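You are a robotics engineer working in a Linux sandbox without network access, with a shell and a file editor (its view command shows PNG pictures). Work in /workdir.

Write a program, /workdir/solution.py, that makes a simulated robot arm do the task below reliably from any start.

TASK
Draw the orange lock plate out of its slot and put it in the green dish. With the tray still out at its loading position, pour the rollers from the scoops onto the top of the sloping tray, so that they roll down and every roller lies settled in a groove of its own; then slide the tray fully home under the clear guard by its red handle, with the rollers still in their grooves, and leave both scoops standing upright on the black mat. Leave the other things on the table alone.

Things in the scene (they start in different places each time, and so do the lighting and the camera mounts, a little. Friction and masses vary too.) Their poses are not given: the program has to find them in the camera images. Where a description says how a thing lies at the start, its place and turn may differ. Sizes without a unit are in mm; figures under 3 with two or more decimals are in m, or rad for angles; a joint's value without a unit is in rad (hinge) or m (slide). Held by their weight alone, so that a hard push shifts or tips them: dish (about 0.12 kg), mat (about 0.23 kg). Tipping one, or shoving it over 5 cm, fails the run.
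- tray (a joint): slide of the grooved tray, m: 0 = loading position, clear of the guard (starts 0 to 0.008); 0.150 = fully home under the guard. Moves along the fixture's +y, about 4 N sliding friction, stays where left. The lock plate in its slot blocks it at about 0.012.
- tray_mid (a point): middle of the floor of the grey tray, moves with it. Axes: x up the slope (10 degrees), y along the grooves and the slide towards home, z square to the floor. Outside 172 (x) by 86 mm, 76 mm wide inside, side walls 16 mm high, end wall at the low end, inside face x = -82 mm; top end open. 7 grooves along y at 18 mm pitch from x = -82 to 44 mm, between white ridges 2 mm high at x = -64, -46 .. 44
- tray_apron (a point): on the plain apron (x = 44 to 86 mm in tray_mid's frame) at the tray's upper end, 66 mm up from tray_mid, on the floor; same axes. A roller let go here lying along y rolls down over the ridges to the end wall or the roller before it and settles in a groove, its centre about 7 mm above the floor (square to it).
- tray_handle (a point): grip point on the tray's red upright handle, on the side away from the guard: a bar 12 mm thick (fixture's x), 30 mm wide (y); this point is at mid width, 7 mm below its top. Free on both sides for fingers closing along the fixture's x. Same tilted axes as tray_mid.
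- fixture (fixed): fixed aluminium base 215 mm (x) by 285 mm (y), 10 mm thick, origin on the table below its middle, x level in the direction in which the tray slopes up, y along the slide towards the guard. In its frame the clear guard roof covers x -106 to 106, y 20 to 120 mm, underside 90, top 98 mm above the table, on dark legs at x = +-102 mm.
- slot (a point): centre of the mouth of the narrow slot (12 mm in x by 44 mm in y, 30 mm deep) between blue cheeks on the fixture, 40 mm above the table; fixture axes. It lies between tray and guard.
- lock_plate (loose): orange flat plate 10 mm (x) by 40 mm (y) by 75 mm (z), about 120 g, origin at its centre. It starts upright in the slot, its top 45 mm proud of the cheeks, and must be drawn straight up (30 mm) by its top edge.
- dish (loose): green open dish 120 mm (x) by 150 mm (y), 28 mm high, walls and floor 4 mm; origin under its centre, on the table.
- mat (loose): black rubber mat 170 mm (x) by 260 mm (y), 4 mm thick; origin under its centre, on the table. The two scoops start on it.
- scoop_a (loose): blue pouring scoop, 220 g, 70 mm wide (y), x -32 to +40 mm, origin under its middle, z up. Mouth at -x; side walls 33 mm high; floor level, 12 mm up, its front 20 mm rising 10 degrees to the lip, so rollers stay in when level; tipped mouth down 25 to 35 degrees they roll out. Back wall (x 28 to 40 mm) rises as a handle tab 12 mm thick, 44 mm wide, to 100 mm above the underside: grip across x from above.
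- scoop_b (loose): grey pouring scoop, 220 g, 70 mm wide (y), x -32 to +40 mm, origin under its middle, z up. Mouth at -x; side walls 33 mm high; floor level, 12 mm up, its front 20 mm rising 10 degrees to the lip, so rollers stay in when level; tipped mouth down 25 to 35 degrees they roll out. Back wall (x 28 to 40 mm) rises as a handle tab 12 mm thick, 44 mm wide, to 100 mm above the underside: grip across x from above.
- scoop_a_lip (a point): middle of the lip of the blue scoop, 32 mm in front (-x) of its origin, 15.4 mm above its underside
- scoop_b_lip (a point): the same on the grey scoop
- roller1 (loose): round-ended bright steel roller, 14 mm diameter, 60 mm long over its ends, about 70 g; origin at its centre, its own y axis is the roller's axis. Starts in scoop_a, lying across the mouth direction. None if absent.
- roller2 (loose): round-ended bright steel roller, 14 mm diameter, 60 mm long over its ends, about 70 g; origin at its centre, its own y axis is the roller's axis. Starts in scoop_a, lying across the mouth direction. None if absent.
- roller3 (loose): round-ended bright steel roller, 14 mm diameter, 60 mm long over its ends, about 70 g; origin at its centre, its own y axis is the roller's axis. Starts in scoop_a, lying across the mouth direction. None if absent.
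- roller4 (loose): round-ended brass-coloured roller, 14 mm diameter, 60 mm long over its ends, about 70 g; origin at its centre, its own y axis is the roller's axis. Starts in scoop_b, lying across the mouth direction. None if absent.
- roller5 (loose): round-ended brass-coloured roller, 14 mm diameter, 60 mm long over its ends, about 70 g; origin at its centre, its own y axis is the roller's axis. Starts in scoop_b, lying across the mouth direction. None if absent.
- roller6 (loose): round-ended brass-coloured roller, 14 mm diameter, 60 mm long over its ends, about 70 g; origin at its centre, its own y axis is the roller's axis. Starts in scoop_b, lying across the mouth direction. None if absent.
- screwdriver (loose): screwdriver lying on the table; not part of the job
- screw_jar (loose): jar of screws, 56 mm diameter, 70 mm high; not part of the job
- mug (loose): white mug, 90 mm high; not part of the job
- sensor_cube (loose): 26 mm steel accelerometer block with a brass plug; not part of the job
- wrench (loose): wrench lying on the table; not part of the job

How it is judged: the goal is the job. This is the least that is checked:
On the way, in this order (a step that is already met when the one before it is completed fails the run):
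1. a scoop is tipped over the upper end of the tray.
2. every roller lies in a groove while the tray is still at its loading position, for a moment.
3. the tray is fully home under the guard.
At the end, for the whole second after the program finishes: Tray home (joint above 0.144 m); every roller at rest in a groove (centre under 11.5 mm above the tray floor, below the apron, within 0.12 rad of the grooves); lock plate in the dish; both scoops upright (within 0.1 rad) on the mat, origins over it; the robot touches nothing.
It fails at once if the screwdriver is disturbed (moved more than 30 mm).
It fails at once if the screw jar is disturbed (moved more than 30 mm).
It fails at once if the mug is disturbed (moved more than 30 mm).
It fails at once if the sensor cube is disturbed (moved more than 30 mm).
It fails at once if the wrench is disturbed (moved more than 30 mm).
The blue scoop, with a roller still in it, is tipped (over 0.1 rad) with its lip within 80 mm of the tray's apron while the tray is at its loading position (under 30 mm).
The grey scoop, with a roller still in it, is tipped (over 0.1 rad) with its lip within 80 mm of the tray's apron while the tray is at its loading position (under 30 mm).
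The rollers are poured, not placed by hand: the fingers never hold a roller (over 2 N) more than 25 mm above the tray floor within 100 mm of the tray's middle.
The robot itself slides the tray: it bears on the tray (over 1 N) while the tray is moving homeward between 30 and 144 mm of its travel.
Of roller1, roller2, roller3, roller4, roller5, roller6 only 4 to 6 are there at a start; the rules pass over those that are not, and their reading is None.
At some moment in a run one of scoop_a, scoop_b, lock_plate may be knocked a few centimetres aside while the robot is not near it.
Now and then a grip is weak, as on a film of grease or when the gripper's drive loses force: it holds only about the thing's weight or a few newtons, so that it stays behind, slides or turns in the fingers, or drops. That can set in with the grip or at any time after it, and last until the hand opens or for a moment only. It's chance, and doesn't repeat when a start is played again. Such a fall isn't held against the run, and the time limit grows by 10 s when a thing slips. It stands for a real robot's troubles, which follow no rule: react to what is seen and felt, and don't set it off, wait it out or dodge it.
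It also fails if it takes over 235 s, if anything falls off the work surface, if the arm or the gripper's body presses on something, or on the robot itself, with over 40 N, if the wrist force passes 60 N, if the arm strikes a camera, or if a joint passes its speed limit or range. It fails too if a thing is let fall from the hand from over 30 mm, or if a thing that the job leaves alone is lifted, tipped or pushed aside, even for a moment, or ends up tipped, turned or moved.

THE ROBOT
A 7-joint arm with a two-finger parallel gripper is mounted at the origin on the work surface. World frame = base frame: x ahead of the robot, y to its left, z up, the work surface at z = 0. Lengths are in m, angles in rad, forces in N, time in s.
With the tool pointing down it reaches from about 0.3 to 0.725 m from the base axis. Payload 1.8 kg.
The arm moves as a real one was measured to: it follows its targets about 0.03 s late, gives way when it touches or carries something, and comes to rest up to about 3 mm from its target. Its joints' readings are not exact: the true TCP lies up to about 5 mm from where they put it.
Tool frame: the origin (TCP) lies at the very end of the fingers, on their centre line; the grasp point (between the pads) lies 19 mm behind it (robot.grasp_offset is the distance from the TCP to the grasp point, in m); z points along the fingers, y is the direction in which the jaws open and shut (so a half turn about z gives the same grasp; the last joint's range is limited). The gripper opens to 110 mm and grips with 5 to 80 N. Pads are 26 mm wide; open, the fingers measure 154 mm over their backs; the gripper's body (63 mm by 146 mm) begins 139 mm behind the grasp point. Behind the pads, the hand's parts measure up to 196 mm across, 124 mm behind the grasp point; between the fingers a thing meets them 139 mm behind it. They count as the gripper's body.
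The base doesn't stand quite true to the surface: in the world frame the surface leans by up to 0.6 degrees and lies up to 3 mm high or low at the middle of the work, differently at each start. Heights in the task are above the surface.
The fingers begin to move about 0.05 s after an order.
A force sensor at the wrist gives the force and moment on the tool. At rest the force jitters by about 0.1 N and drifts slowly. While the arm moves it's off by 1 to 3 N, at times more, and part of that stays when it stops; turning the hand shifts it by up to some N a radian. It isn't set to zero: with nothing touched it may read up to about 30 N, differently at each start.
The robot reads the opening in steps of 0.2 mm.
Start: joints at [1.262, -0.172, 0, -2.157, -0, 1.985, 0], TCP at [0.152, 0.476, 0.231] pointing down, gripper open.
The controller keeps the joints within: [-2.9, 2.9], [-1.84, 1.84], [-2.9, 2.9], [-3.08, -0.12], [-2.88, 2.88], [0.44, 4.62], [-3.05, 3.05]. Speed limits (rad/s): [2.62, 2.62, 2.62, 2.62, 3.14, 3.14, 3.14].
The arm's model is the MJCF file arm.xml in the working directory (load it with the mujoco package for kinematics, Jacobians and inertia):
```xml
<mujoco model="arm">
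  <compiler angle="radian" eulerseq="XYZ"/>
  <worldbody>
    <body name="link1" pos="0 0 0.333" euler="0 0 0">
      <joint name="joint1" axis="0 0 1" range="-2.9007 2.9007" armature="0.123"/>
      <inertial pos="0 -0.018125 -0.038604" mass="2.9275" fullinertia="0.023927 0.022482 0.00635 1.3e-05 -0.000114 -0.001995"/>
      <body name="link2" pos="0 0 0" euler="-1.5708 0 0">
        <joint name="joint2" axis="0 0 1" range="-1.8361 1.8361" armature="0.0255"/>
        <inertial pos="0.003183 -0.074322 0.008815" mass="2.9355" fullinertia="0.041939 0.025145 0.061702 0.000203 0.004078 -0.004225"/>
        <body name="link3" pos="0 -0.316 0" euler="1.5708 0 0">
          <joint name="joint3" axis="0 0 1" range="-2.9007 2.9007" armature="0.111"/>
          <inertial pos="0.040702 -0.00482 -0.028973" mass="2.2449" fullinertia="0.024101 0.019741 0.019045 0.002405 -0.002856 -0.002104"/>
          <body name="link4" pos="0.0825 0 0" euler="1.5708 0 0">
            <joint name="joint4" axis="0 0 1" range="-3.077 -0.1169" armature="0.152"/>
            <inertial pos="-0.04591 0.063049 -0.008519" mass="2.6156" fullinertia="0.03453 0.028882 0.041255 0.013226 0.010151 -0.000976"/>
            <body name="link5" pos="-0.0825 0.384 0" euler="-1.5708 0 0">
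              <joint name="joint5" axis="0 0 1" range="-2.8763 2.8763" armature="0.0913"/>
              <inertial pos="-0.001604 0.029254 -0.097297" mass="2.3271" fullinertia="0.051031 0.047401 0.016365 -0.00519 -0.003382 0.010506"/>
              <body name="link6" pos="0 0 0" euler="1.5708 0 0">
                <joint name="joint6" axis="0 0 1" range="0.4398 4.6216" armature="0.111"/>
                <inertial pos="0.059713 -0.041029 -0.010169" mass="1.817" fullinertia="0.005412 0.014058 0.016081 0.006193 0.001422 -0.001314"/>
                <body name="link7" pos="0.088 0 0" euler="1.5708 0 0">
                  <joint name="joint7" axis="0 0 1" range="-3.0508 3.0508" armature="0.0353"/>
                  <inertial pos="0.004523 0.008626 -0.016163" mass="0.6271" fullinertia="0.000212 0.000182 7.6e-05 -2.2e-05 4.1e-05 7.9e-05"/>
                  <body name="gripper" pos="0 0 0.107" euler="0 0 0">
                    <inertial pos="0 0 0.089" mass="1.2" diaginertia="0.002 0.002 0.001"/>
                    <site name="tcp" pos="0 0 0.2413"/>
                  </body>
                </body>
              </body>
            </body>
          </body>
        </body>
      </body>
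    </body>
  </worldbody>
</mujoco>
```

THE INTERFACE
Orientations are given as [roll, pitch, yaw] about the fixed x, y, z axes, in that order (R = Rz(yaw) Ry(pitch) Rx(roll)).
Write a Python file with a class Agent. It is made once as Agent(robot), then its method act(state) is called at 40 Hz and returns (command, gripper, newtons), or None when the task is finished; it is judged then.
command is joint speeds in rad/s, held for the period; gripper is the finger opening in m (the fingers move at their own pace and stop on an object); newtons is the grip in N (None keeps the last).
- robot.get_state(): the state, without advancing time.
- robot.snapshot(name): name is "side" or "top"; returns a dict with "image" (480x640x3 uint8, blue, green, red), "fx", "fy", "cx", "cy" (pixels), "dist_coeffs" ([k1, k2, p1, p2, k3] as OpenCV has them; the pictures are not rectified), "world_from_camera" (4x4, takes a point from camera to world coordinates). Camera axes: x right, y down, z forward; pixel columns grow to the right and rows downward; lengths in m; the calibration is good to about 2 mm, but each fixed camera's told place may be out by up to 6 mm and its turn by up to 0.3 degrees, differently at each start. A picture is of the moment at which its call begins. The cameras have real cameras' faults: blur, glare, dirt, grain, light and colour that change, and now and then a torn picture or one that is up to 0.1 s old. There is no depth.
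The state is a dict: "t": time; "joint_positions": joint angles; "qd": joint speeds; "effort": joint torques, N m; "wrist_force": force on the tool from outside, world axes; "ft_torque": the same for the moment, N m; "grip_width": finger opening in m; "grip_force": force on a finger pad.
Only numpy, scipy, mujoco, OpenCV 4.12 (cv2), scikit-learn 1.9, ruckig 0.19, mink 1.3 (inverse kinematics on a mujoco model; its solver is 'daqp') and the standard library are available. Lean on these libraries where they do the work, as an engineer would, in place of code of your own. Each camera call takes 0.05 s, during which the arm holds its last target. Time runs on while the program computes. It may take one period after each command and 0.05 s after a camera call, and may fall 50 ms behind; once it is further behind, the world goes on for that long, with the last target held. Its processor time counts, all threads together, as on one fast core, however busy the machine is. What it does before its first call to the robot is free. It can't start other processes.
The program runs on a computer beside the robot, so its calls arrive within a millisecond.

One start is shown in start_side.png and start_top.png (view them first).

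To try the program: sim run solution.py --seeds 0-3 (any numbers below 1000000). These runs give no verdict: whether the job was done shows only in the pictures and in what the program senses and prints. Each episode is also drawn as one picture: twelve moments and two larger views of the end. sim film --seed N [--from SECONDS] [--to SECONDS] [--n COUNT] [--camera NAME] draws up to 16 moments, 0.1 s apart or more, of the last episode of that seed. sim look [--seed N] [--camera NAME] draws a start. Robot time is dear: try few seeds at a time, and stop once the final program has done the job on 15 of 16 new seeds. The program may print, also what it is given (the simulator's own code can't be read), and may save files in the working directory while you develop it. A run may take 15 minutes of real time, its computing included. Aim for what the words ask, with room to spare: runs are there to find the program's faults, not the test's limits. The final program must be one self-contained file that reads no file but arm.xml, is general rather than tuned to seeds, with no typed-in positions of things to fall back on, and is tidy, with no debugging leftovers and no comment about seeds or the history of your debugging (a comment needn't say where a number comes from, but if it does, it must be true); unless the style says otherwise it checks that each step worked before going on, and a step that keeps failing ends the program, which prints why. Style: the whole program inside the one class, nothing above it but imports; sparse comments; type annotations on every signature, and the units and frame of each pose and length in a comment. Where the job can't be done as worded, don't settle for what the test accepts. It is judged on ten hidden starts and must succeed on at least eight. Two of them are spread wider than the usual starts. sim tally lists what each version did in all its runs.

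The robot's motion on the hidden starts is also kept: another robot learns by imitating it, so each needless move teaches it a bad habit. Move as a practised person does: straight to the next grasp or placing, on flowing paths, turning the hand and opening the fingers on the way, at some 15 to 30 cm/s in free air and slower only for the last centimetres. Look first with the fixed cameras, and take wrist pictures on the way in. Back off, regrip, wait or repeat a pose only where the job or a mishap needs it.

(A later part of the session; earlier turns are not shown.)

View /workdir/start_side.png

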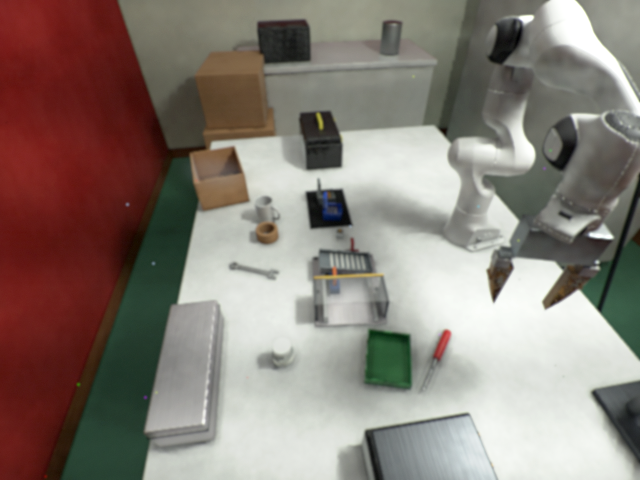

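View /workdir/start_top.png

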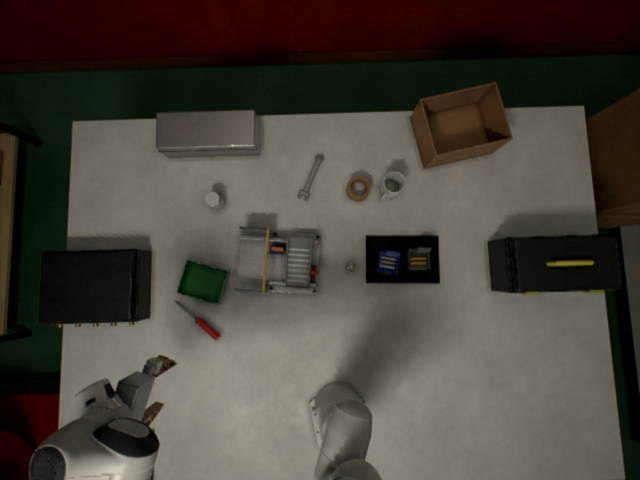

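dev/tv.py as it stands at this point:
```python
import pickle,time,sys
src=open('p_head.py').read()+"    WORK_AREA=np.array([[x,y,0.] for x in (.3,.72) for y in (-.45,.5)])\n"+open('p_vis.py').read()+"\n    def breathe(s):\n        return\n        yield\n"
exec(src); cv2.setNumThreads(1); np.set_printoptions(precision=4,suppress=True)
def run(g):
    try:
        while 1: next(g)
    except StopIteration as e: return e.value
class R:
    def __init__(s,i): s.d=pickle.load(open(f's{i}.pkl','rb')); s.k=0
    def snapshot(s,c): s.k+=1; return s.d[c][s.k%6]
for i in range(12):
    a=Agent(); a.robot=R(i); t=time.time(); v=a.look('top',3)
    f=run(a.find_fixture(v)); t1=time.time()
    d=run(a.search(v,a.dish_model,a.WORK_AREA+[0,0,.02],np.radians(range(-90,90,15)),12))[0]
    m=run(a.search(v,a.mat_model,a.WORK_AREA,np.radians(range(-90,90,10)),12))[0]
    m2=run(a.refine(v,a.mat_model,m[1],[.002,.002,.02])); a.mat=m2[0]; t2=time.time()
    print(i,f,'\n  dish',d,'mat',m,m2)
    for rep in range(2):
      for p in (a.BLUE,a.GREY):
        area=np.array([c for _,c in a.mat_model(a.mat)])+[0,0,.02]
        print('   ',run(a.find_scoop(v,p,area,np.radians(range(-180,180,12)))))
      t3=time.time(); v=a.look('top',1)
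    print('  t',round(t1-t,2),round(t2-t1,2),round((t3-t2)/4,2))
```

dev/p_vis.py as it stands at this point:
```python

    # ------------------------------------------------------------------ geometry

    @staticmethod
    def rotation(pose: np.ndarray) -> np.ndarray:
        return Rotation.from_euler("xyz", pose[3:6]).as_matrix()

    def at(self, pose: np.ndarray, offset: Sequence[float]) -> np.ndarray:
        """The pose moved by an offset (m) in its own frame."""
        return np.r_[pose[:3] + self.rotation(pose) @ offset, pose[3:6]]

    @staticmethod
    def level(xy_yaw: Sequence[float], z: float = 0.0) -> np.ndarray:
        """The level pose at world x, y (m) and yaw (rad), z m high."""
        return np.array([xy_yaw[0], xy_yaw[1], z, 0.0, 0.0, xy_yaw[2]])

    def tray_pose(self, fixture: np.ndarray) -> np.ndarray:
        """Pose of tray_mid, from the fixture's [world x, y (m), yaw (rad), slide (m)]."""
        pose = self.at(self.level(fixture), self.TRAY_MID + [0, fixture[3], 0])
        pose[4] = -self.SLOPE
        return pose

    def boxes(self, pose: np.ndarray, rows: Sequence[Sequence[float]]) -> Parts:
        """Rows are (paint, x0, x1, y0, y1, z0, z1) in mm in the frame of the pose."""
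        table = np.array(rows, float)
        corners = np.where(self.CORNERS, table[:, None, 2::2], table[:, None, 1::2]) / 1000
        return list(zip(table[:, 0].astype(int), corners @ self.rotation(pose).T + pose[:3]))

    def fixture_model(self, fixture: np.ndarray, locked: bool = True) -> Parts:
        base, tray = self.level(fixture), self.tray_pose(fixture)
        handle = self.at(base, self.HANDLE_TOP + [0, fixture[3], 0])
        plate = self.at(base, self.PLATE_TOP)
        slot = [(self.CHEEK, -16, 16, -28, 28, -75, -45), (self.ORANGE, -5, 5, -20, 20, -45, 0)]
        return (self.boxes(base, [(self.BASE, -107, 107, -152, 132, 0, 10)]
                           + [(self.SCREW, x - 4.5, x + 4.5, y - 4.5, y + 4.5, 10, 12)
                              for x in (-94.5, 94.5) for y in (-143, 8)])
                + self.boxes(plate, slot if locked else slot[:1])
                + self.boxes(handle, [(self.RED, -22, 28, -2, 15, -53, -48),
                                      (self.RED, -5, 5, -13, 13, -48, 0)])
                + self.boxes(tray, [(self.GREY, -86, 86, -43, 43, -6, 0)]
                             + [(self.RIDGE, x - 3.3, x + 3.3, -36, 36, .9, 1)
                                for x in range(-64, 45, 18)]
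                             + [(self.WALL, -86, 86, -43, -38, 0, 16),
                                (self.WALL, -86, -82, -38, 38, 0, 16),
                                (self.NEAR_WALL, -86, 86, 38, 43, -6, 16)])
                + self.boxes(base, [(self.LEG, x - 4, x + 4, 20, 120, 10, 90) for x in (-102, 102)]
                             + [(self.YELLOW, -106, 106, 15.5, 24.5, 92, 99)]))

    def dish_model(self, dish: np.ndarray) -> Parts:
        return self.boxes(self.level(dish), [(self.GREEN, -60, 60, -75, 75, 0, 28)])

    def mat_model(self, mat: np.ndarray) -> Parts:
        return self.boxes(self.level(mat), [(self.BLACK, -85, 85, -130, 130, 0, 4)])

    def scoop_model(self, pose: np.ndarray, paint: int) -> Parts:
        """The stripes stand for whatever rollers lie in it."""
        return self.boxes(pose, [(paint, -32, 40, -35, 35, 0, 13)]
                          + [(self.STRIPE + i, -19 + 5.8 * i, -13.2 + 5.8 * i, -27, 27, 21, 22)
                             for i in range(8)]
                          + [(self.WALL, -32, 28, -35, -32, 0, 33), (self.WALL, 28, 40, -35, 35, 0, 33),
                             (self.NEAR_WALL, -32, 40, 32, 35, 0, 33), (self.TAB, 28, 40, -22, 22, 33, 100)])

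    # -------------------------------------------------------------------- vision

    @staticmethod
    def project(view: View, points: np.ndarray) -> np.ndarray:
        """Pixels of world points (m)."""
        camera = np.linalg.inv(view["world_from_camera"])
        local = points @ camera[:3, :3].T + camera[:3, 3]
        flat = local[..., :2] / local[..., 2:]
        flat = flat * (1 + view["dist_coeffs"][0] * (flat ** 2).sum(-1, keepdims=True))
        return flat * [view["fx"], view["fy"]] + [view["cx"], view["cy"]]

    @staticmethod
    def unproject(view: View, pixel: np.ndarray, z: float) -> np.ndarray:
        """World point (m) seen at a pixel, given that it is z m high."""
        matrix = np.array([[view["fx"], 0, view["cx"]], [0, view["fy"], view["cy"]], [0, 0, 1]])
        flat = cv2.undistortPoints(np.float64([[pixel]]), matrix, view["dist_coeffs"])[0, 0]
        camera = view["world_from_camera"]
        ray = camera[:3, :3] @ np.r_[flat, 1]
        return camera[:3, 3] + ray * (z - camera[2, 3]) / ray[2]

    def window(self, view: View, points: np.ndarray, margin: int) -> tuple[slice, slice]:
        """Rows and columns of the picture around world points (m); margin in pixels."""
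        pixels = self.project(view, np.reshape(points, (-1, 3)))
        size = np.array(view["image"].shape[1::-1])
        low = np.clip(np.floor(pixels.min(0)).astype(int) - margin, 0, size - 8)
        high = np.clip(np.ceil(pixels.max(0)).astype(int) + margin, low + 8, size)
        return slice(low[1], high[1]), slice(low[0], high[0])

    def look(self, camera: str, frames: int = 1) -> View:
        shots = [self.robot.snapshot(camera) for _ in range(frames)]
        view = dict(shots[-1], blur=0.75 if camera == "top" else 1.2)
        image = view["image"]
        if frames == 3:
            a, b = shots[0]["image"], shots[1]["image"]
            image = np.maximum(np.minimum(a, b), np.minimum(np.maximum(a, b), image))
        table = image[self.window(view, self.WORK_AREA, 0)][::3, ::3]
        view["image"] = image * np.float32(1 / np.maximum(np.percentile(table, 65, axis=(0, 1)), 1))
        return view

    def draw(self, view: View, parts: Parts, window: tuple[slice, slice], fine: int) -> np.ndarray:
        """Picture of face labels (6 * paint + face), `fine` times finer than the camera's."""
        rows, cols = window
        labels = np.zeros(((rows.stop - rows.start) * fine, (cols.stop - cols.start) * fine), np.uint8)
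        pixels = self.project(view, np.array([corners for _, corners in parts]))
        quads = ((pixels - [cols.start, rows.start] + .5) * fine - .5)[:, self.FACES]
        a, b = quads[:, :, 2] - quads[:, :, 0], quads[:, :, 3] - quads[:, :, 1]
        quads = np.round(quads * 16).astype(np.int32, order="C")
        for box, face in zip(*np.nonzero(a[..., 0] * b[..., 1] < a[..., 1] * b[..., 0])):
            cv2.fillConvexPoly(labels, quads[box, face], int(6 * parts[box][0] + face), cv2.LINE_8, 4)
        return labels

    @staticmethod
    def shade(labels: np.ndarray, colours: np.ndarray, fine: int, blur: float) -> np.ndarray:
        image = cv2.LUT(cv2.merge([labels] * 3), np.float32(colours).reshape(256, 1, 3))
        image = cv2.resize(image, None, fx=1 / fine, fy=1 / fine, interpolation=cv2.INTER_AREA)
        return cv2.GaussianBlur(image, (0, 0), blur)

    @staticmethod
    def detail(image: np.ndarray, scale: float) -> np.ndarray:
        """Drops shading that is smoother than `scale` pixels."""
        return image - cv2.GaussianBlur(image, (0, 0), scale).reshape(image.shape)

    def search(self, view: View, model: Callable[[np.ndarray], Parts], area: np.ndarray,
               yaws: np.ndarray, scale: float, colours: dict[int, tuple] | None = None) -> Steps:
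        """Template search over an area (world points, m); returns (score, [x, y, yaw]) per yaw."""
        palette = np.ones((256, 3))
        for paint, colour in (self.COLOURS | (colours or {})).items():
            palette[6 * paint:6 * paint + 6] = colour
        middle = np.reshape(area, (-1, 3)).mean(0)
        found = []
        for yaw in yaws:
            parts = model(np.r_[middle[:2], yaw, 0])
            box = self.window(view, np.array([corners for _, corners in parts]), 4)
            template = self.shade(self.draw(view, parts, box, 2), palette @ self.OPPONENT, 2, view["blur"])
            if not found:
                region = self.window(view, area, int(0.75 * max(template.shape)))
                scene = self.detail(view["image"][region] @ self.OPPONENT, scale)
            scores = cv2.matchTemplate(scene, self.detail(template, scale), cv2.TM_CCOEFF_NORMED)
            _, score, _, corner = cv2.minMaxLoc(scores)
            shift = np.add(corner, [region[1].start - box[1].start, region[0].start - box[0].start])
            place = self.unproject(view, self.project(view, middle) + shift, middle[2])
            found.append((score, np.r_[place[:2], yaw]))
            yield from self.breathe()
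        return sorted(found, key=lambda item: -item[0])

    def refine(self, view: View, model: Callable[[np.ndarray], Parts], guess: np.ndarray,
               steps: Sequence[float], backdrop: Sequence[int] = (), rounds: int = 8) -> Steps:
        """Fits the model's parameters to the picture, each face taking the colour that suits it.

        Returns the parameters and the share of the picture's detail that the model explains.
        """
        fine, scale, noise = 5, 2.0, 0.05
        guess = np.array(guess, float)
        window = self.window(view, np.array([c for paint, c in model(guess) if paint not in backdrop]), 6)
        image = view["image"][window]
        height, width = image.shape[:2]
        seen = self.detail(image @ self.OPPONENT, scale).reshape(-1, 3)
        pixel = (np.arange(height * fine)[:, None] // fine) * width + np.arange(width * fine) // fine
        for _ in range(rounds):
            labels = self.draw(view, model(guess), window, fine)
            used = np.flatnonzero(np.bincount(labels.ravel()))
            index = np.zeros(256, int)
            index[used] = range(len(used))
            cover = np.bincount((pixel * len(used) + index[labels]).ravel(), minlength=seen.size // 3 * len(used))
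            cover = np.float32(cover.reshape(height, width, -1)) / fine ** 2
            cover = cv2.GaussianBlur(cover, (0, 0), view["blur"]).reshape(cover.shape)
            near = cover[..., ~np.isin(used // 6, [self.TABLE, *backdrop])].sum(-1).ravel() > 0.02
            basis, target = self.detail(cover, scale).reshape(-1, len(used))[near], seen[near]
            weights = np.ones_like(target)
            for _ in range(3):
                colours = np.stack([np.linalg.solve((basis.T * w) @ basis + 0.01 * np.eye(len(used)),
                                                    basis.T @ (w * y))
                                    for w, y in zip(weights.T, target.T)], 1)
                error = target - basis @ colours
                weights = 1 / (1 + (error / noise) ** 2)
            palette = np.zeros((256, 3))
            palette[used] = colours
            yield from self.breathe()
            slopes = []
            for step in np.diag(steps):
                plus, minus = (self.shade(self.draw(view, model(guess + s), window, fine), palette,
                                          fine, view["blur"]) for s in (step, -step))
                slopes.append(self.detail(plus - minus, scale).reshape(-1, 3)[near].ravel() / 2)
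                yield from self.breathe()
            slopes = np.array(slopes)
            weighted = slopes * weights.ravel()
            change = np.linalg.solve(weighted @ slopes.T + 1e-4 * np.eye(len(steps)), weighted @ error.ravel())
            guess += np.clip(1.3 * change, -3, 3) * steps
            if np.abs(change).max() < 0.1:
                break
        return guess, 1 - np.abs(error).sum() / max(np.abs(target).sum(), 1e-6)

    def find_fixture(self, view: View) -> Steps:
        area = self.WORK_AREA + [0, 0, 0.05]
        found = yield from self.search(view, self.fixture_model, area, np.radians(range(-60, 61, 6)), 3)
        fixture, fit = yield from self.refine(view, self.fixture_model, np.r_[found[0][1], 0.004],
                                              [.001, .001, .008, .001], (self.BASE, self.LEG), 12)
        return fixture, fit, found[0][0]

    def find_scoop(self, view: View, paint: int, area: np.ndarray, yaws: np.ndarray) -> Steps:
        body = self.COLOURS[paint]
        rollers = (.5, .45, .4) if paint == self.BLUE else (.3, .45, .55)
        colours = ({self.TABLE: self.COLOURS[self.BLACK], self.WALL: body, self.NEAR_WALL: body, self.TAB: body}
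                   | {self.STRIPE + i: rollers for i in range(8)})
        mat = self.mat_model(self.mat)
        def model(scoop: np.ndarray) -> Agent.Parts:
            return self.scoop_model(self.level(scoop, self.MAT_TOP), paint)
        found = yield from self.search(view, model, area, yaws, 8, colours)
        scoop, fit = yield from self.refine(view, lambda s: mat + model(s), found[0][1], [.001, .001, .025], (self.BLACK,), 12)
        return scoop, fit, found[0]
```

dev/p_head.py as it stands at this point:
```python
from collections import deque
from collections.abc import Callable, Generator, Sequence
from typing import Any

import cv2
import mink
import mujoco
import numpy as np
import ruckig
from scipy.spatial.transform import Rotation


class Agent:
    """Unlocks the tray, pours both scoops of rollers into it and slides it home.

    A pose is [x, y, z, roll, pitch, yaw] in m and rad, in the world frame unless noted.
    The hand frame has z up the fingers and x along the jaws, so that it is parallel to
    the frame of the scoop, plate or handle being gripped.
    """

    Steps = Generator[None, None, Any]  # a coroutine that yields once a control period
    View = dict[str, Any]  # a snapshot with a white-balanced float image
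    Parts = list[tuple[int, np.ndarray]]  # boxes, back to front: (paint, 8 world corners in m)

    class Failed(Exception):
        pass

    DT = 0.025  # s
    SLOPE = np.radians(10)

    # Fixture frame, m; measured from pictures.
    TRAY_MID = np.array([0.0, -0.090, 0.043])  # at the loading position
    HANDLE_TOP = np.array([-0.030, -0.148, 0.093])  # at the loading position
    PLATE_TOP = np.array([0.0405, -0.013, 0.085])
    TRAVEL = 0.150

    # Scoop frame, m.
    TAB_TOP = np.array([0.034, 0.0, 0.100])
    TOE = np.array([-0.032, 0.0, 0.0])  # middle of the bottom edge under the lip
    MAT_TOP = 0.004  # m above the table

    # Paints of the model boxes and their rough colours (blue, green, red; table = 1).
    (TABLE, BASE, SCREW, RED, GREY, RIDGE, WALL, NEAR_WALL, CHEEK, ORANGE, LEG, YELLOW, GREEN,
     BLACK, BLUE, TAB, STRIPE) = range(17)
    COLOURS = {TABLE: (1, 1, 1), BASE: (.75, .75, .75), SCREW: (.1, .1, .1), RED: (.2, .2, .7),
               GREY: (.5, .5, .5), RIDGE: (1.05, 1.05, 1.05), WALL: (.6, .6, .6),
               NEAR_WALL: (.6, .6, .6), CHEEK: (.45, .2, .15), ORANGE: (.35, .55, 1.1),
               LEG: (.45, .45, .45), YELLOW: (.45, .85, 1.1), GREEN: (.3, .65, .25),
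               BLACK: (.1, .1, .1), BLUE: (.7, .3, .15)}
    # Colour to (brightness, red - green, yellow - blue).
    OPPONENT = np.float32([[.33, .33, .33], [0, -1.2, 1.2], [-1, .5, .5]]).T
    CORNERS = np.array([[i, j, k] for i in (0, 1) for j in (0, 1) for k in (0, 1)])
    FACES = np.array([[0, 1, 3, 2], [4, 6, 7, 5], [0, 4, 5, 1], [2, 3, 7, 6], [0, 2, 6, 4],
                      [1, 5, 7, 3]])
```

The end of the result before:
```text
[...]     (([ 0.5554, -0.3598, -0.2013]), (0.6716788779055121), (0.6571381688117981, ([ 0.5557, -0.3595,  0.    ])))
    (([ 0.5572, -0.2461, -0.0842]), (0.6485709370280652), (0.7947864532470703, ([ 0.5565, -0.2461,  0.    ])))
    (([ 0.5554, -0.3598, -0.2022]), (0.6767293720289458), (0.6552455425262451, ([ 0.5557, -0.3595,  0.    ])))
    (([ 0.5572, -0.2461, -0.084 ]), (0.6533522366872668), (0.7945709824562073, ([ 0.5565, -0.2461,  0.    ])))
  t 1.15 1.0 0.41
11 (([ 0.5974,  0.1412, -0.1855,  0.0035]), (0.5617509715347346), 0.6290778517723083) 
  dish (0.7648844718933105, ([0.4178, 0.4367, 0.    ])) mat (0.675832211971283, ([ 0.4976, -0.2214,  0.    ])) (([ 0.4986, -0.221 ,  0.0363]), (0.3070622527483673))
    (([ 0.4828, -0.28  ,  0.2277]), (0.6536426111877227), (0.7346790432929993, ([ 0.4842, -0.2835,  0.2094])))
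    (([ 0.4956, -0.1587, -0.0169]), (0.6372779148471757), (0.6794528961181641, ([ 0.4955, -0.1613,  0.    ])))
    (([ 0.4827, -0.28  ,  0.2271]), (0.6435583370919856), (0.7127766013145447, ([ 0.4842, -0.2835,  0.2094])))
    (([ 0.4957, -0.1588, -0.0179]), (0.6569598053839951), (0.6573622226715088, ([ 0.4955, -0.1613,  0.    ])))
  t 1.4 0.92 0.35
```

```bash
cd /workdir/dev; python - <<'E'
s=open('p_vis.py').read()
s=s[:s.index('    def find_fixture')]
a=s.index('    def search'); b=s.index('    def refine')
s=s[:a]+'''    @staticmethod
    def halved(view: View) -> View:
        return view | {"image": cv2.resize(view["image"], None, fx=.5, fy=.5, interpolation=cv2.INTER_AREA),
                       "fx": view["fx"] / 2, "fy": view["fy"] / 2,
                       "cx": view["cx"] / 2 - .25, "cy": view["cy"] / 2 - .25}

    def outline(self, view: View, parts: Parts, grow: int) -> np.ndarray:
        """Mask of the parts' convex outline, grown (or shrunk) by some pixels."""
        mask = np.zeros(view["image"].shape[:2], np.uint8)
        pixels = self.project(view, self.corners(parts))
        cv2.fillConvexPoly(mask, cv2.convexHull(np.int32(np.round(pixels))), 1)
        kernel = np.ones((2 * abs(grow) + 1,) * 2, np.uint8)
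        return (cv2.dilate if grow > 0 else cv2.erode)(mask, kernel) > 0

    def search(self, view: View, model: Callable[[np.ndarray], Parts], area: np.ndarray,
               yaws: np.ndarray, scale: float, colours: dict[int, tuple] | None = None) -> Steps:
        """Template search around an area (world points, m): the best score and its [x, y, yaw]."""
        palette = np.ones((256, 3))
        for paint, colour in (self.COLOURS | (colours or {})).items():
            palette[6 * paint:6 * paint + 6] = colour
        middle = area.mean(0)
        best, scene = (-1.0, np.zeros(3)), None
        for yaw in yaws:
            parts = model(np.r_[middle[:2], yaw, 0])
            box = self.window(view, self.corners(parts), 3)
            template = self.shade(self.draw(view, parts, box, 2), palette @ self.OPPONENT, 2, view["blur"])
            if scene is None:
                region = self.window(view, area, int(0.7 * max(template.shape)))
                scene = self.detail(view["image"][region] @ self.OPPONENT, scale)
            scores = cv2.matchTemplate(scene, self.detail(template, scale), cv2.TM_CCOEFF_NORMED)
            _, score, _, corner = cv2.minMaxLoc(scores)
            if score > best[0]:
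                shift = np.add(corner, [region[1].start - box[1].start, region[0].start - box[0].start])
                place = self.unproject(view, self.project(view, middle) + shift, middle[2])
                best = score, np.r_[place[:2], yaw]
            yield from self.breathe()
        return best

'''+s[b:]
s=s.replace("    def fixture_model(",'''    @staticmethod
    def corners(parts: Parts) -> np.ndarray:
        return np.concatenate([corners for _, corners in parts])

    def fixture_model(''')
s+='''    def find_fixture(self, view: View) -> Steps:
        """The fixture's [world x, y (m), yaw (rad), tray slide (m)], or None."""
        area = self.WORK_AREA + [0, 0, 0.05]
        _, rough = yield from self.search(self.halved(view), self.fixture_model, area,
                                          np.radians(range(-60, 61, 8)), 2)
        area = np.array([[-.01, -.01, .05], [.01, .01, .05]]) + [*rough[:2], 0]
        _, rough = yield from self.search(view, self.fixture_model, area,
                                          rough[2] + np.radians(range(-9, 10, 3)), 3)
        fixture, fit = yield from self.refine(view, self.fixture_model, np.r_[rough, 0.004],
                                              [.001, .001, .008, .001], (self.BASE, self.LEG))
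        self.note('fixture', fixture, fit)
        return fixture if fit > 0.3 else None

    def find_flat(self, view: View, model: Callable[[np.ndarray], Parts]) -> Steps:
        """World [x, y (m), yaw (rad)] of the dish or the mat, or None."""
        score, rough = yield from self.search(self.halved(view), model, self.WORK_AREA + [0, 0, 0.01],
                                              np.radians(range(-90, 90, 10)), 6)
        place, _ = yield from self.refine(view, model, rough, [.002, .002, .03], rounds=4)
        self.note('flat', place, score)
        return place if score > 0.45 else None

    def fit_scoop(self, view: View, paint: int, guess: np.ndarray, rounds: int = 8) -> Steps:
        """Refines a standing scoop's world [x, y (m), yaw (rad)]; returns it with its fit."""
        mat = self.mat_model(self.mat)
        return (yield from self.refine(
            view, lambda scoop: mat + self.scoop_model(self.level(scoop, self.MAT_TOP), paint),
            guess, [.001, .001, .025], (self.BLACK,), rounds))

    def find_scoop(self, view: View, paint: int, other: np.ndarray | None) -> Steps:
        """World [x, y (m), yaw (rad)] and fit of a scoop on the mat, given the other one's."""
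        mat = self.mat_model(self.mat)
        keep = self.outline(view, mat, -2)
        black = np.percentile(view["image"][keep], 30, axis=0)
        if other is not None:
            keep &= ~self.outline(view, self.scoop_model(self.level(other, self.MAT_TOP), paint), 1)
        alone = view | {"image": np.where(keep[..., None], view["image"], np.float32(black))}
        body = self.COLOURS[paint]
        rollers = (.55, .45, .4) if paint == self.BLUE else (.3, .42, .5)
        colours = ({self.TABLE: self.COLOURS[self.BLACK], self.WALL: body, self.NEAR_WALL: body, self.TAB: body}
                   | {self.STRIPE + i: rollers for i in range(8)})
        best = np.zeros(3), -1.0
        for heading in self.mat[2] + np.radians([0, 90, -90, 180]):
            _, rough = yield from self.search(
                alone, lambda scoop: self.scoop_model(self.level(scoop, self.MAT_TOP), paint),
                self.corners(mat) + [0, 0, 0.02], heading + np.radians(range(-40, 41, 10)), 8, colours)
            found = yield from self.fit_scoop(view, paint, rough, 12)
            best = max(best, found, key=lambda item: item[1])
            if best[1] > 0.48:
                break
        self.note('scoop', paint, best)
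        return best
'''
open('p_vis.py','w').write(s)
h=open('p_head.py').read().replace("from collections import deque","import time\nfrom collections import deque")
h=h.replace("    # Fixture frame, m;","    WORK_AREA = np.array([[x, y, 0.0] for x in (0.3, 0.72) for y in (-0.45, 0.5)])  # world, m\n\n    # Fixture frame, m;")
open('p_head.py','w').write(h)
E
cat > p_mot.py <<'E'

    # ---------------------------------------------------------------------- loop

    def __init__(self, robot: Any) -> None:
        cv2.setNumThreads(1)
        self.model = mujoco.MjModel.from_xml_path("arm.xml")
        self.sensed = mujoco.MjData(self.model)
        self.planned = mink.Configuration(self.model)
        self.reach_task = mink.FrameTask("tcp", "site", position_cost=1.0, orientation_cost=0.3, lm_damping=0.01)
        self.posture_task = mink.PostureTask(self.model, cost=[0, 0, 0.005, 0, 0, 0, 0])
        self.posture_task.set_target(np.zeros(7))
        self.model.jnt_range[3, 1] = -0.6  # keeps the elbow short of straight
        self.limits = [mink.ConfigurationLimit(self.model, min_distance_from_limits=0.03),
                       mink.VelocityLimit(self.model, {f"joint{i}": 1.0 for i in range(1, 8)})]
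        self.robot = robot
        self.state = robot.get_state()
        self.planned.update(self.state["joint_positions"])
        self.history = deque([self.planned.q] * 3, maxlen=3)  # planned joint angles, newest last
        self.trim = np.zeros(7)  # rad; makes up for sag and friction
        self.trimming = True
        self.tip = np.zeros(3)  # the point that moves are planned for, m from the TCP in the hand frame
        self.forces: deque[np.ndarray] = deque(maxlen=40)
        self.sense()
        self.origin = self.hand()  # planned pose of the tip, without the moves under way
        self.moves: list[tuple[float, ruckig.Trajectory, np.ndarray]] = []  # start (s), progress, change of pose
        self.clock = 0.0
        self.opening, self.squeeze = float(self.state["grip_width"]), 40.0
        self.bias = np.zeros(3)  # from what the top camera says to where the arm finds it; world, m
        self.background: Agent.Steps = iter(())
        self.script = self.job()

    def act(self, state: dict[str, Any]) -> tuple[np.ndarray, float, float] | None:
        self.state, self.began = state, time.process_time()
        self.sense()
        try:
            next(self.script)
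        except StopIteration:
            return None
        except self.Failed as reason:
            print(f"Stopped: {reason}")
            return None
        command = self.drive()
        next(self.background, None)
        return command, self.opening, self.squeeze

    def breathe(self) -> Steps:
        """Spreads a long computation over control periods while the arm is moving."""
        if self.moves and time.process_time() - self.began > 0.012:
            yield

    def sense(self) -> None:
        self.sensed.qpos[:] = self.state["joint_positions"]
        mujoco.mj_kinematics(self.model, self.sensed)
        self.forces.append(np.array(self.state["wrist_force"]))

    def hand(self) -> np.ndarray:
        """Measured pose of the tip."""
        site = self.sensed.site("tcp")
        axes = site.xmat.reshape(3, 3) @ self.TOOL.T
        return np.r_[site.xpos + axes @ self.tip, Rotation.from_matrix(axes).as_euler("xyz")]

    def force(self, periods: int = 2) -> np.ndarray:
        """Mean wrist force (N, world axes) over the last periods."""
        return np.mean(list(self.forces)[-periods:], axis=0)

    # -------------------------------------------------------------------- motion

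    def goal(self) -> np.ndarray:
        """Where the tip will be when all moves have ended."""
        return self.origin + sum(change for _, _, change in self.moves)

    def target(self) -> np.ndarray:
        return self.origin + sum(change * path.at_time(max(self.clock - start, 0.0))[0][0]
                                 for start, path, change in self.moves)

    def drive(self) -> np.ndarray:
        """Joint speeds (rad/s) for this period."""
        self.clock += self.DT
        pose = self.at(self.target(), -self.tip)
        ended = [move for move in self.moves if self.clock >= move[0] + move[1].duration]
        self.moves = [move for move in self.moves if self.clock < move[0] + move[1].duration]
        self.origin = self.origin + sum(change for _, _, change in ended)
        self.reach_task.set_target(mink.SE3.from_rotation_and_translation(
            mink.SO3.from_matrix(self.rotation(pose) @ self.TOOL), pose[:3]))
        speed = mink.solve_ik(self.planned, [self.reach_task, self.posture_task], self.DT, "daqp",
                              damping=1e-5, limits=self.limits)
        self.planned.integrate_inplace(speed, self.DT)
        if self.trimming:
            lagging = 0.8 * self.history[-2] + 0.2 * self.history[-3]
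            trim = np.clip(self.trim + 0.08 * (lagging - self.sensed.qpos), -0.02, 0.02)
            speed, self.trim = speed + (trim - self.trim) / self.DT, trim
        self.history.append(self.planned.q)
        return speed

    def go(self, pose: np.ndarray, speed: float = 0.3, overlap: float = 0.0, accel: float = 0.9,
           turn: float = 1.0) -> None:
        """Queues a straight move of the tip (m/s, m/s^2, rad/s).

        Moves add up, so one that starts `overlap` s before the last ends rounds the corner.
        """
        change = pose - self.goal()
        length = max(np.linalg.norm(change[:3]), np.abs(change[3:]).max() * speed / turn, 1e-4)
        request, path = ruckig.InputParameter(1), ruckig.Trajectory(1)
        request.current_position, request.target_position = [0.0], [1.0]
        request.max_velocity, request.max_acceleration = [speed / length], [accel / length]
        request.max_jerk = [7 * accel / length]
        ruckig.Ruckig(1).calculate(request, path)
        self.moves.append((max(self.clock, self.clock + self.remaining() - overlap), path, change))

    def remaining(self) -> float:
        """Seconds until all moves have ended."""
        return max((start + path.duration - self.clock for start, path, _ in self.moves), default=0.0)

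    def arrive(self, early: float = 0.0) -> Steps:
        while self.remaining() > early:
            yield

    def wait(self, seconds: float) -> Steps:
        for _ in range(round(seconds / self.DT)):
            yield

    def halt(self) -> None:
        self.origin, self.moves = self.target(), []

    def set_tip(self, tip: np.ndarray) -> None:
        """Plans further moves for another point (m from the TCP, hand frame); call at rest."""
        self.origin, self.tip = self.at(self.origin, tip - self.tip), np.array(tip, float)

    def corrected(self, pose: np.ndarray) -> np.ndarray:
        """A pose seen by the top camera, as the arm must be told it."""
        return pose + np.r_[self.bias, 0, 0, 0]

    def grip(self, newtons: float) -> Steps:
        """Closes the fingers, giving way along the jaws; returns the width held (m)."""
        jaws, rest = self.rotation(self.origin)[:, 0], self.force(3)
        self.opening, self.squeeze, self.trimming = 0.0, newtons, False
        held = 0
        for _ in range(80):
            yield
            push = (self.force(1) - rest) @ jaws
            self.origin[:3] += jaws * np.clip(0.004 * (push - np.clip(push, -1, 1)), -0.04, 0.04) * self.DT
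            held = held + 1 if self.state["grip_force"] > 1 and abs(push) < 2 else 0
            if held >= 5 or self.state["grip_width"] < 0.002:
                break
        self.note('grip', self.state["grip_width"], self.state["grip_force"], self.force(1) - rest)
        return self.state["grip_width"]

    def release(self, opening: float) -> Steps:
        width = self.state["grip_width"]
        self.opening = opening
        for _ in range(40):
            yield
            if self.state["grip_width"] > min(width + 0.012, opening - 0.002):
                break
        self.trimming = True

    def feel(self, direction: np.ndarray, newtons: float, early: float) -> Steps:
        """Runs the queued moves, stopping if, in their last `early` s, something resists along `direction`."""
        yield from self.arrive(early)
        rest = self.force(3)
        self.trimming = False
        while self.moves:
            yield
            if (rest - self.force(1)) @ direction > newtons:
                self.halt()
                return True
        return False
E
cat > p_job.py <<'E'

    # ----------------------------------------------------------------------- job

    def job(self) -> Steps:
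        view = self.look("top", 3)
        self.fixture = yield from self.find_fixture(view)
        self.background = self.survey(view)
        yield from self.move_plate()
        for paint in sorted(self.scoops, key=lambda p: np.linalg.norm(self.scoops[p][0][:2] - self.fixture[:2])):
            yield from self.empty_scoop(paint)
        yield from self.slide_tray()

    def survey(self, view: View) -> Steps:
        self.scoops = None
        self.dish = yield from self.find_flat(view, self.dish_model)
        self.mat = yield from self.find_flat(view, self.mat_model)
        blue = yield from self.find_scoop(view, self.BLUE, None)
        grey = yield from self.find_scoop(view, self.GREY, blue[0])
        self.scoops = {self.BLUE: blue, self.GREY: grey}

    def move_plate(self) -> Steps:
        grasp = self.at(self.level(self.fixture), self.PLATE_TOP - [0, 0.002, 0.030])
        self.opening = 0.045
        self.go(self.at(grasp, [0, 0, 0.09]))
        self.go(grasp, 0.15, 0.35)
        yield from self.arrive()
        self.note('at plate', self.hand() - grasp)
        yield from self.grip(40)
        self.bias += self.rotation(grasp)[:, 0] * ((self.hand() - grasp)[:3] @ self.rotation(grasp)[:, 0])
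        self.note('bias', self.bias)
        self.go(self.at(self.goal(), [0, 0, 0.11]), 0.2)
        spot = self.corrected(self.level([*self.dish[:2], grasp[5]], 0.049))
        self.go(spot + [0, 0, 0.116, 0, 0, 0], 0.3, 0.25)
        self.go(spot + [0, 0, 0.009, 0, 0, 0], 0.25, 0.35)
        self.go(spot - [0, 0, 0.012, 0, 0, 0], 0.025, 0.15)
        yield from self.wait(0.5)
        self.trimming = True
        touched = yield from self.feel(np.array([0, 0, -1.0]), 3.5, 0.7)
        self.note('dish', touched, self.hand() - spot)
        yield from self.release(0.06)
        self.go(self.at(self.goal(), [0, 0, 0.11]))
        while self.scoops is None:
            yield

    def empty_scoop(self, paint: int) -> Steps:
        place = self.corrected(self.level(self.scoops[paint][0], self.MAT_TOP))
        hold = self.TAB_TOP - [0, 0, 0.04]
        grasp = self.at(place, hold)
        self.opening = 0.05
        self.go(self.at(grasp, [0, 0, 0.08]), 0.3, 0.4)
        self.go(grasp, 0.15, 0.35)
        yield from self.arrive(0.7)
        self.shot('hover')
        view = self.look("top")
        self.note('again', (yield from self.fit_scoop(view, paint, self.scoops[paint][0])))
        yield from self.arrive()
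        self.note('at scoop', self.hand() - grasp)
        yield from self.grip(60)
        self.set_tip(self.TOE - hold)
        home = self.goal()
        tray = self.corrected(self.tray_pose(self.fixture))
        toe = self.at(tray, [0.062, 0, 0.004])
        self.go(home + [0, 0, 0.112, 0, 0.04, 0], 0.2)
        self.go(np.r_[toe[:2], 0.116, 0, 0.04, toe[5]], 0.25, 0.3, 0.6)
        self.go(np.r_[toe[:2], toe[2] + 0.022, 0, 0, toe[5]], 0.15, 0.3)
        yield from self.wait(0.3)
        self.trimming = True
        yield from self.arrive()
        self.shot('over')
        self.go(np.r_[toe[:3], 0, -0.14, toe[5]], 0.03, turn=0.2)
        yield from self.arrive()
        self.shot('down')
        self.go(np.r_[toe[:3], 0, -0.55, toe[5]], 0.1, turn=0.3)
        yield from self.arrive()
        yield from self.wait(0.4)
        self.shot('poured')
        self.go(np.r_[toe[:2], 0.116, 0, -0.2, toe[5]], 0.2)
        self.go(home + [0, 0, 0.112, 0, 0, 0], 0.3, 0.3)
        self.go(home + [0, 0, 0.005, 0, 0, 0], 0.25, 0.3)
        self.go(home - [0, 0, 0.012, 0, 0, 0], 0.025, 0.15)
        touched = yield from self.feel(np.array([0, 0, -1.0]), 4.5, 0.6)
        self.note('mat', touched, self.hand() - home)
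        yield from self.release(0.05)
        self.shot('back')
        self.set_tip(np.zeros(3))
        self.go(self.at(self.goal(), [0, 0, 0.08]))

    def slide_tray(self) -> Steps:
        base = self.corrected(self.level(self.fixture))
        grasp = self.at(base, self.HANDLE_TOP + [0, self.fixture[3] - 0.007, -0.025])
        self.opening = 0.04
        self.go(self.at(grasp, [0, 0, 0.075]), 0.3, 0.3)
        self.go(grasp, 0.15, 0.3)
        yield from self.arrive()
        yield from self.grip(40)
        start = self.goal()
        way = self.TRAVEL - self.fixture[3]
        self.go(self.at(start, [0, way - 0.01, 0]), 0.15, accel=0.4)
        self.go(self.at(start, [0, way + 0.015, 0]), 0.025, 0.2)
        touched = yield from self.feel(self.rotation(base)[:, 1], 7, 0.9)
        self.note('home', touched, self.rotation(base).T @ (self.hand() - start)[:3], way)
        yield from self.release(0.04)
        self.go(self.at(self.goal(), [0, -0.02, 0.08]))
        yield from self.arrive()
        self.shot('end')
E
cat > p_dev.py <<'E'

    def note(self, *a): print(f"{self.state['t']:.2f}", *[str(x).replace('array','').replace('np.float64','') for x in a])
    def shot(self, name):
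        if SHOTS: self.log['shots'].append((name, self.state['t'], self.hand(), self.tip.copy(), self.robot.snapshot('top'), self.robot.snapshot('side')))

import pickle, os
np.set_printoptions(precision=4, suppress=True, linewidth=200)
SHOTS = True
Base = Agent
class Agent(Base):
    def __init__(self, robot):
        self.log = {'rows': [], 'shots': [], 'looks': []}
        super().__init__(robot)
    def look(self, camera, frames=1):
        v = super().look(camera, frames)
        self.log['looks'].append((self.state['t'], camera, v | {'image': v['image'].astype(np.float16)}))
        if not hasattr(self, 'id'): self.id = int(abs(v['world_from_camera'][0, 3]) * 1e7); print('id', self.id)
        return v
    def act(self, st):
        try: out = super().act(st)
        except Exception:
            import traceback; print(traceback.format_exc()); out = None
        self.log['rows'].append(dict(st, hand=self.hand(), target=self.target(), trim=self.trim, qp=self.planned.q, cpu=time.process_time() - self.began))
        if out is None:
            self.log['vars'] = {k: getattr(self, k, None) for k in ('fixture', 'mat', 'dish', 'scoops', 'bias')}
            pickle.dump(self.log, open(f'/workdir/dev/log_{self.id}.pkl', 'wb'))
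        return out
E
python - <<'E'
h=open('p_head.py').read()
h=h.replace("    SLOPE =","    TOOL = np.array([[0, 1, 0], [1, 0, 0], [0, 0, -1.0]])  # the tool's axes in the hand frame\n    SLOPE =")
open('p_head.py','w').write(h)
E
cat > mk.sh <<'E'
cd /workdir/dev; cat p_head.py p_mot.py p_job.py p_vis.py p_dev.py > run.py
E
sh mk.sh
cat > tv.py <<'E'
import pickle,time,sys,os
exec(open('run.py').read()); cv2.setNumThreads(1)
def run(g):
    try:
        while 1: next(g)
    except StopIteration as e: return e.value
class R:
    def __init__(s,i): s.d=pickle.load(open(f'/workdir/dev/s{i}.pkl','rb')); s.k=0
    def snapshot(s,c): s.k+=1; return s.d[c][s.k%6]
    def get_state(s): return dict(t=0,joint_positions=np.array([1.262,-.172,0,-2.157,0,1.985,0]),wrist_force=np.zeros(3),grip_width=.11)
os.chdir('/workdir')
if __name__=='__main__':
  for i in range(12):
    a=Agent(R(i)); t=time.time(); v=a.look('top',3)
    f=run(a.find_fixture(v)); t1=time.time(); run(a.survey(v)); print(i,a.hand(),t1-t,time.time()-t1)
E
OMP_NUM_THREADS=1 python tv.py
```

```text
id 4483685
0.00 fixture [ 0.6687  0.1804 -0.1987  0.0061] 0.4896302689974733
0.00 flat [0.5598 0.4304 0.2115] 0.7456080317497253
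0.00 flat [ 0.5242 -0.1708  0.0902] 0.7665910124778748
0.00 scoop 14 (([ 0.5234, -0.1166, -0.1056]), (0.6611266549221504))
0.00 scoop 4 (([ 0.5064, -0.2282,  0.1245]), (0.6636682805229097))
0 [ 0.1519  0.4763  0.2311 -0.      0.     -0.3088] 0.4928092956542969 0.7035009860992432
id 4408869
0.00 fixture [0.4211 0.0189 0.1776 0.0038] 0.6129946591374384
0.00 flat [ 0.3736  0.4302 -0.1055] 0.7826820611953735
0.00 flat [ 0.4753 -0.3472 -0.0993] 0.8116574883460999
0.00 scoop 14 (([ 0.4577, -0.4049,  0.0109]), (0.6216151099523946))
0.00 scoop 4 (([ 0.4749, -0.295 ,  0.0957]), (0.5800596166413949))
1 [ 0.1519  0.4763  0.2311 -0.      0.     -0.3088] 0.4154644012451172 0.6704914569854736
id 4399003
0.00 fixture [ 0.509   0.0394 -0.1643  0.0037] 0.5491597010373099
0.00 flat [ 0.527   0.3091 -0.034 ] 0.7682399153709412
0.00 flat [ 0.5231 -0.3403  0.1187] 0.8306910991668701
0.00 scoop 14 (([ 0.5301, -0.393 ,  0.0342]), (0.5793262817193617))
0.00 scoop 4 (([ 0.5285, -0.2846,  0.0361]), (0.5469330168154465))
2 [ 0.1519  0.4763  0.2311 -0.      0.     -0.3088] 0.41590046882629395 0.6727287769317627
id 4428080
0.00 fixture [0.5204 0.0901 0.031  0.0024] 0.5740353408971739
0.00 flat [ 0.5147  0.362  -0.0476] 0.7284056544303894
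0.00 flat [ 0.5589 -0.2544 -0.0446] 0.8014925718307495
0.00 scoop 14 (([ 0.5714, -0.1937, -0.2642]), (0.6102252034103166))
0.00 scoop 4 (([ 0.5848, -0.3172,  0.0952]), (0.594088337827199))
3 [ 0.1519  0.4763  0.2311 -0.      0.     -0.3088] 0.453397274017334 0.7060089111328125
id 4389993
0.00 fixture [ 0.5643  0.1187 -0.1753  0.0066] 0.4997884093430133
0.00 flat [ 0.4641  0.425  -0.0406] 0.852498471736908
0.00 flat [ 0.4787 -0.2636  0.113 ] 0.7524569034576416
0.00 scoop 14 (([ 0.4984, -0.2093,  0.1934]), (0.6688640814555611))
0.00 scoop 4 (([ 0.5103, -0.3169,  0.1049]), (0.6855229927212141))
4 [ 0.1519  0.4763  0.2311 -0.      0.     -0.3088] 0.4663569927215576 0.7222375869750977
id 4408323
0.00 fixture [ 0.5313  0.1142 -0.0918  0.0022] 0.624847361997539
0.00 flat [ 0.5593  0.399  -0.0455] 0.7408426403999329
0.00 flat [ 0.4631 -0.2327 -0.0187] 0.8149842619895935
0.00 scoop 14 (([ 0.4481, -0.285 , -0.0145]), (0.6472068613266394))
0.00 scoop 4 (([ 0.4636, -0.173 ,  0.0331]), (0.6410843475569825))
5 [ 0.1519  0.4763  0.2311 -0.      0.     -0.3088] 0.7191698551177979 0.669654130935669
id 4765400
0.00 fixture [ 0.5482 -0.0116 -0.0518  0.0088] 0.5485373465338339
0.00 flat [ 0.3741  0.3876 -0.2869] 0.7945714592933655
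0.00 flat [ 0.5656 -0.3361 -0.1083] 0.7971885204315186
0.00 scoop 14 (([ 0.5361, -0.3983, -0.0641]), (0.6096655748717497))
0.00 scoop 4 (([ 0.5543, -0.272 , -0.0078]), (0.6028863617481893))
6 [ 0.1519  0.4763  0.2311 -0.      0.     -0.3088] 0.6437671184539795 0.9603900909423828
id 4217354
0.00 fixture [ 0.5161 -0.0086 -0.1097  0.0039] 0.5856038303958941
0.00 flat [ 0.525   0.267  -0.1424] 0.8407267928123474
0.00 flat [ 0.4313 -0.3705  0.1305] 0.880652904510498
0.00 scoop 14 (([ 0.4417, -0.3107, -0.0091]), (0.6219144394915459))
0.00 scoop 4 (([ 0.4182, -0.4301, -0.0738]), (0.6146731916308075))
7 [ 0.1519  0.4763  0.2311 -0.      0.     -0.3088] 0.5790386199951172 0.9835741519927979
id 4668896
0.00 fixture [0.4855 0.1779 0.1111 0.0096] 0.5340536567629415
0.00 flat [ 0.4742  0.4128 -0.1903] 0.850707471370697
0.00 flat [ 0.4634 -0.3691 -0.0557] 0.7261385321617126
0.00 scoop 14 (([ 0.4372, -0.4319,  0.0918]), (0.5669124006704294))
0.00 scoop 4 (([ 0.4731, -0.3131, -0.2658]), (0.5253894745025434))
8 [ 0.1519  0.4763  0.2311 -0.      0.     -0.3088] 0.6567187309265137 0.7611982822418213
id 4493541
0.00 fixture [0.5434 0.1106 0.1069 0.0039] 0.5250898422509789
0.00 flat [ 0.5821  0.3988 -0.3062] 0.8328700661659241
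0.00 flat [ 0.5748 -0.2791 -0.0425] 0.8015660047531128
0.00 scoop 14 (([ 0.59  , -0.2259, -0.1295]), (0.5987095365500297))
0.00 scoop 4 (([ 0.5905, -0.3308,  0.1058]), (0.5509955883904935))
9 [ 0.1519  0.4763  0.2311 -0.      0.     -0.3088] 0.3971261978149414 0.6411395072937012
id 4759346
0.00 fixture [ 0.5354  0.031  -0.1473  0.0052] 0.6314804118023161
0.00 flat [0.5248 0.2881 0.0377] 0.8410614728927612
0.00 flat [ 0.5396 -0.2957 -0.0974] 0.7122640609741211
0.00 scoop 14 (([ 0.5557, -0.3601, -0.2013]), (0.6699601076360264))
0.00 scoop 4 (([ 0.5594, -0.2463, -0.0852]), (0.6861386590720754))
10 [ 0.1519  0.4763  0.2311 -0.      0.     -0.3088] 0.47106242179870605 0.7248804569244385
id 4327810
0.00 fixture [ 0.5973  0.1406 -0.1859  0.0053] 0.5653305311689364
0.00 flat [0.4197 0.4348 0.095 ] 0.8322627544403076
0.00 flat [ 0.4991 -0.221   0.0377] 0.7377681136131287
0.00 scoop 14 (([ 0.4829, -0.2799,  0.227 ]), (0.6559697733745185))
0.00 scoop 4 (([ 0.4956, -0.1588, -0.0192]), (0.6428610356206002))
11 [ 0.1519  0.4763  0.2311 -0.      0.     -0.3088] 0.495774507522583 0.716991662979126
```

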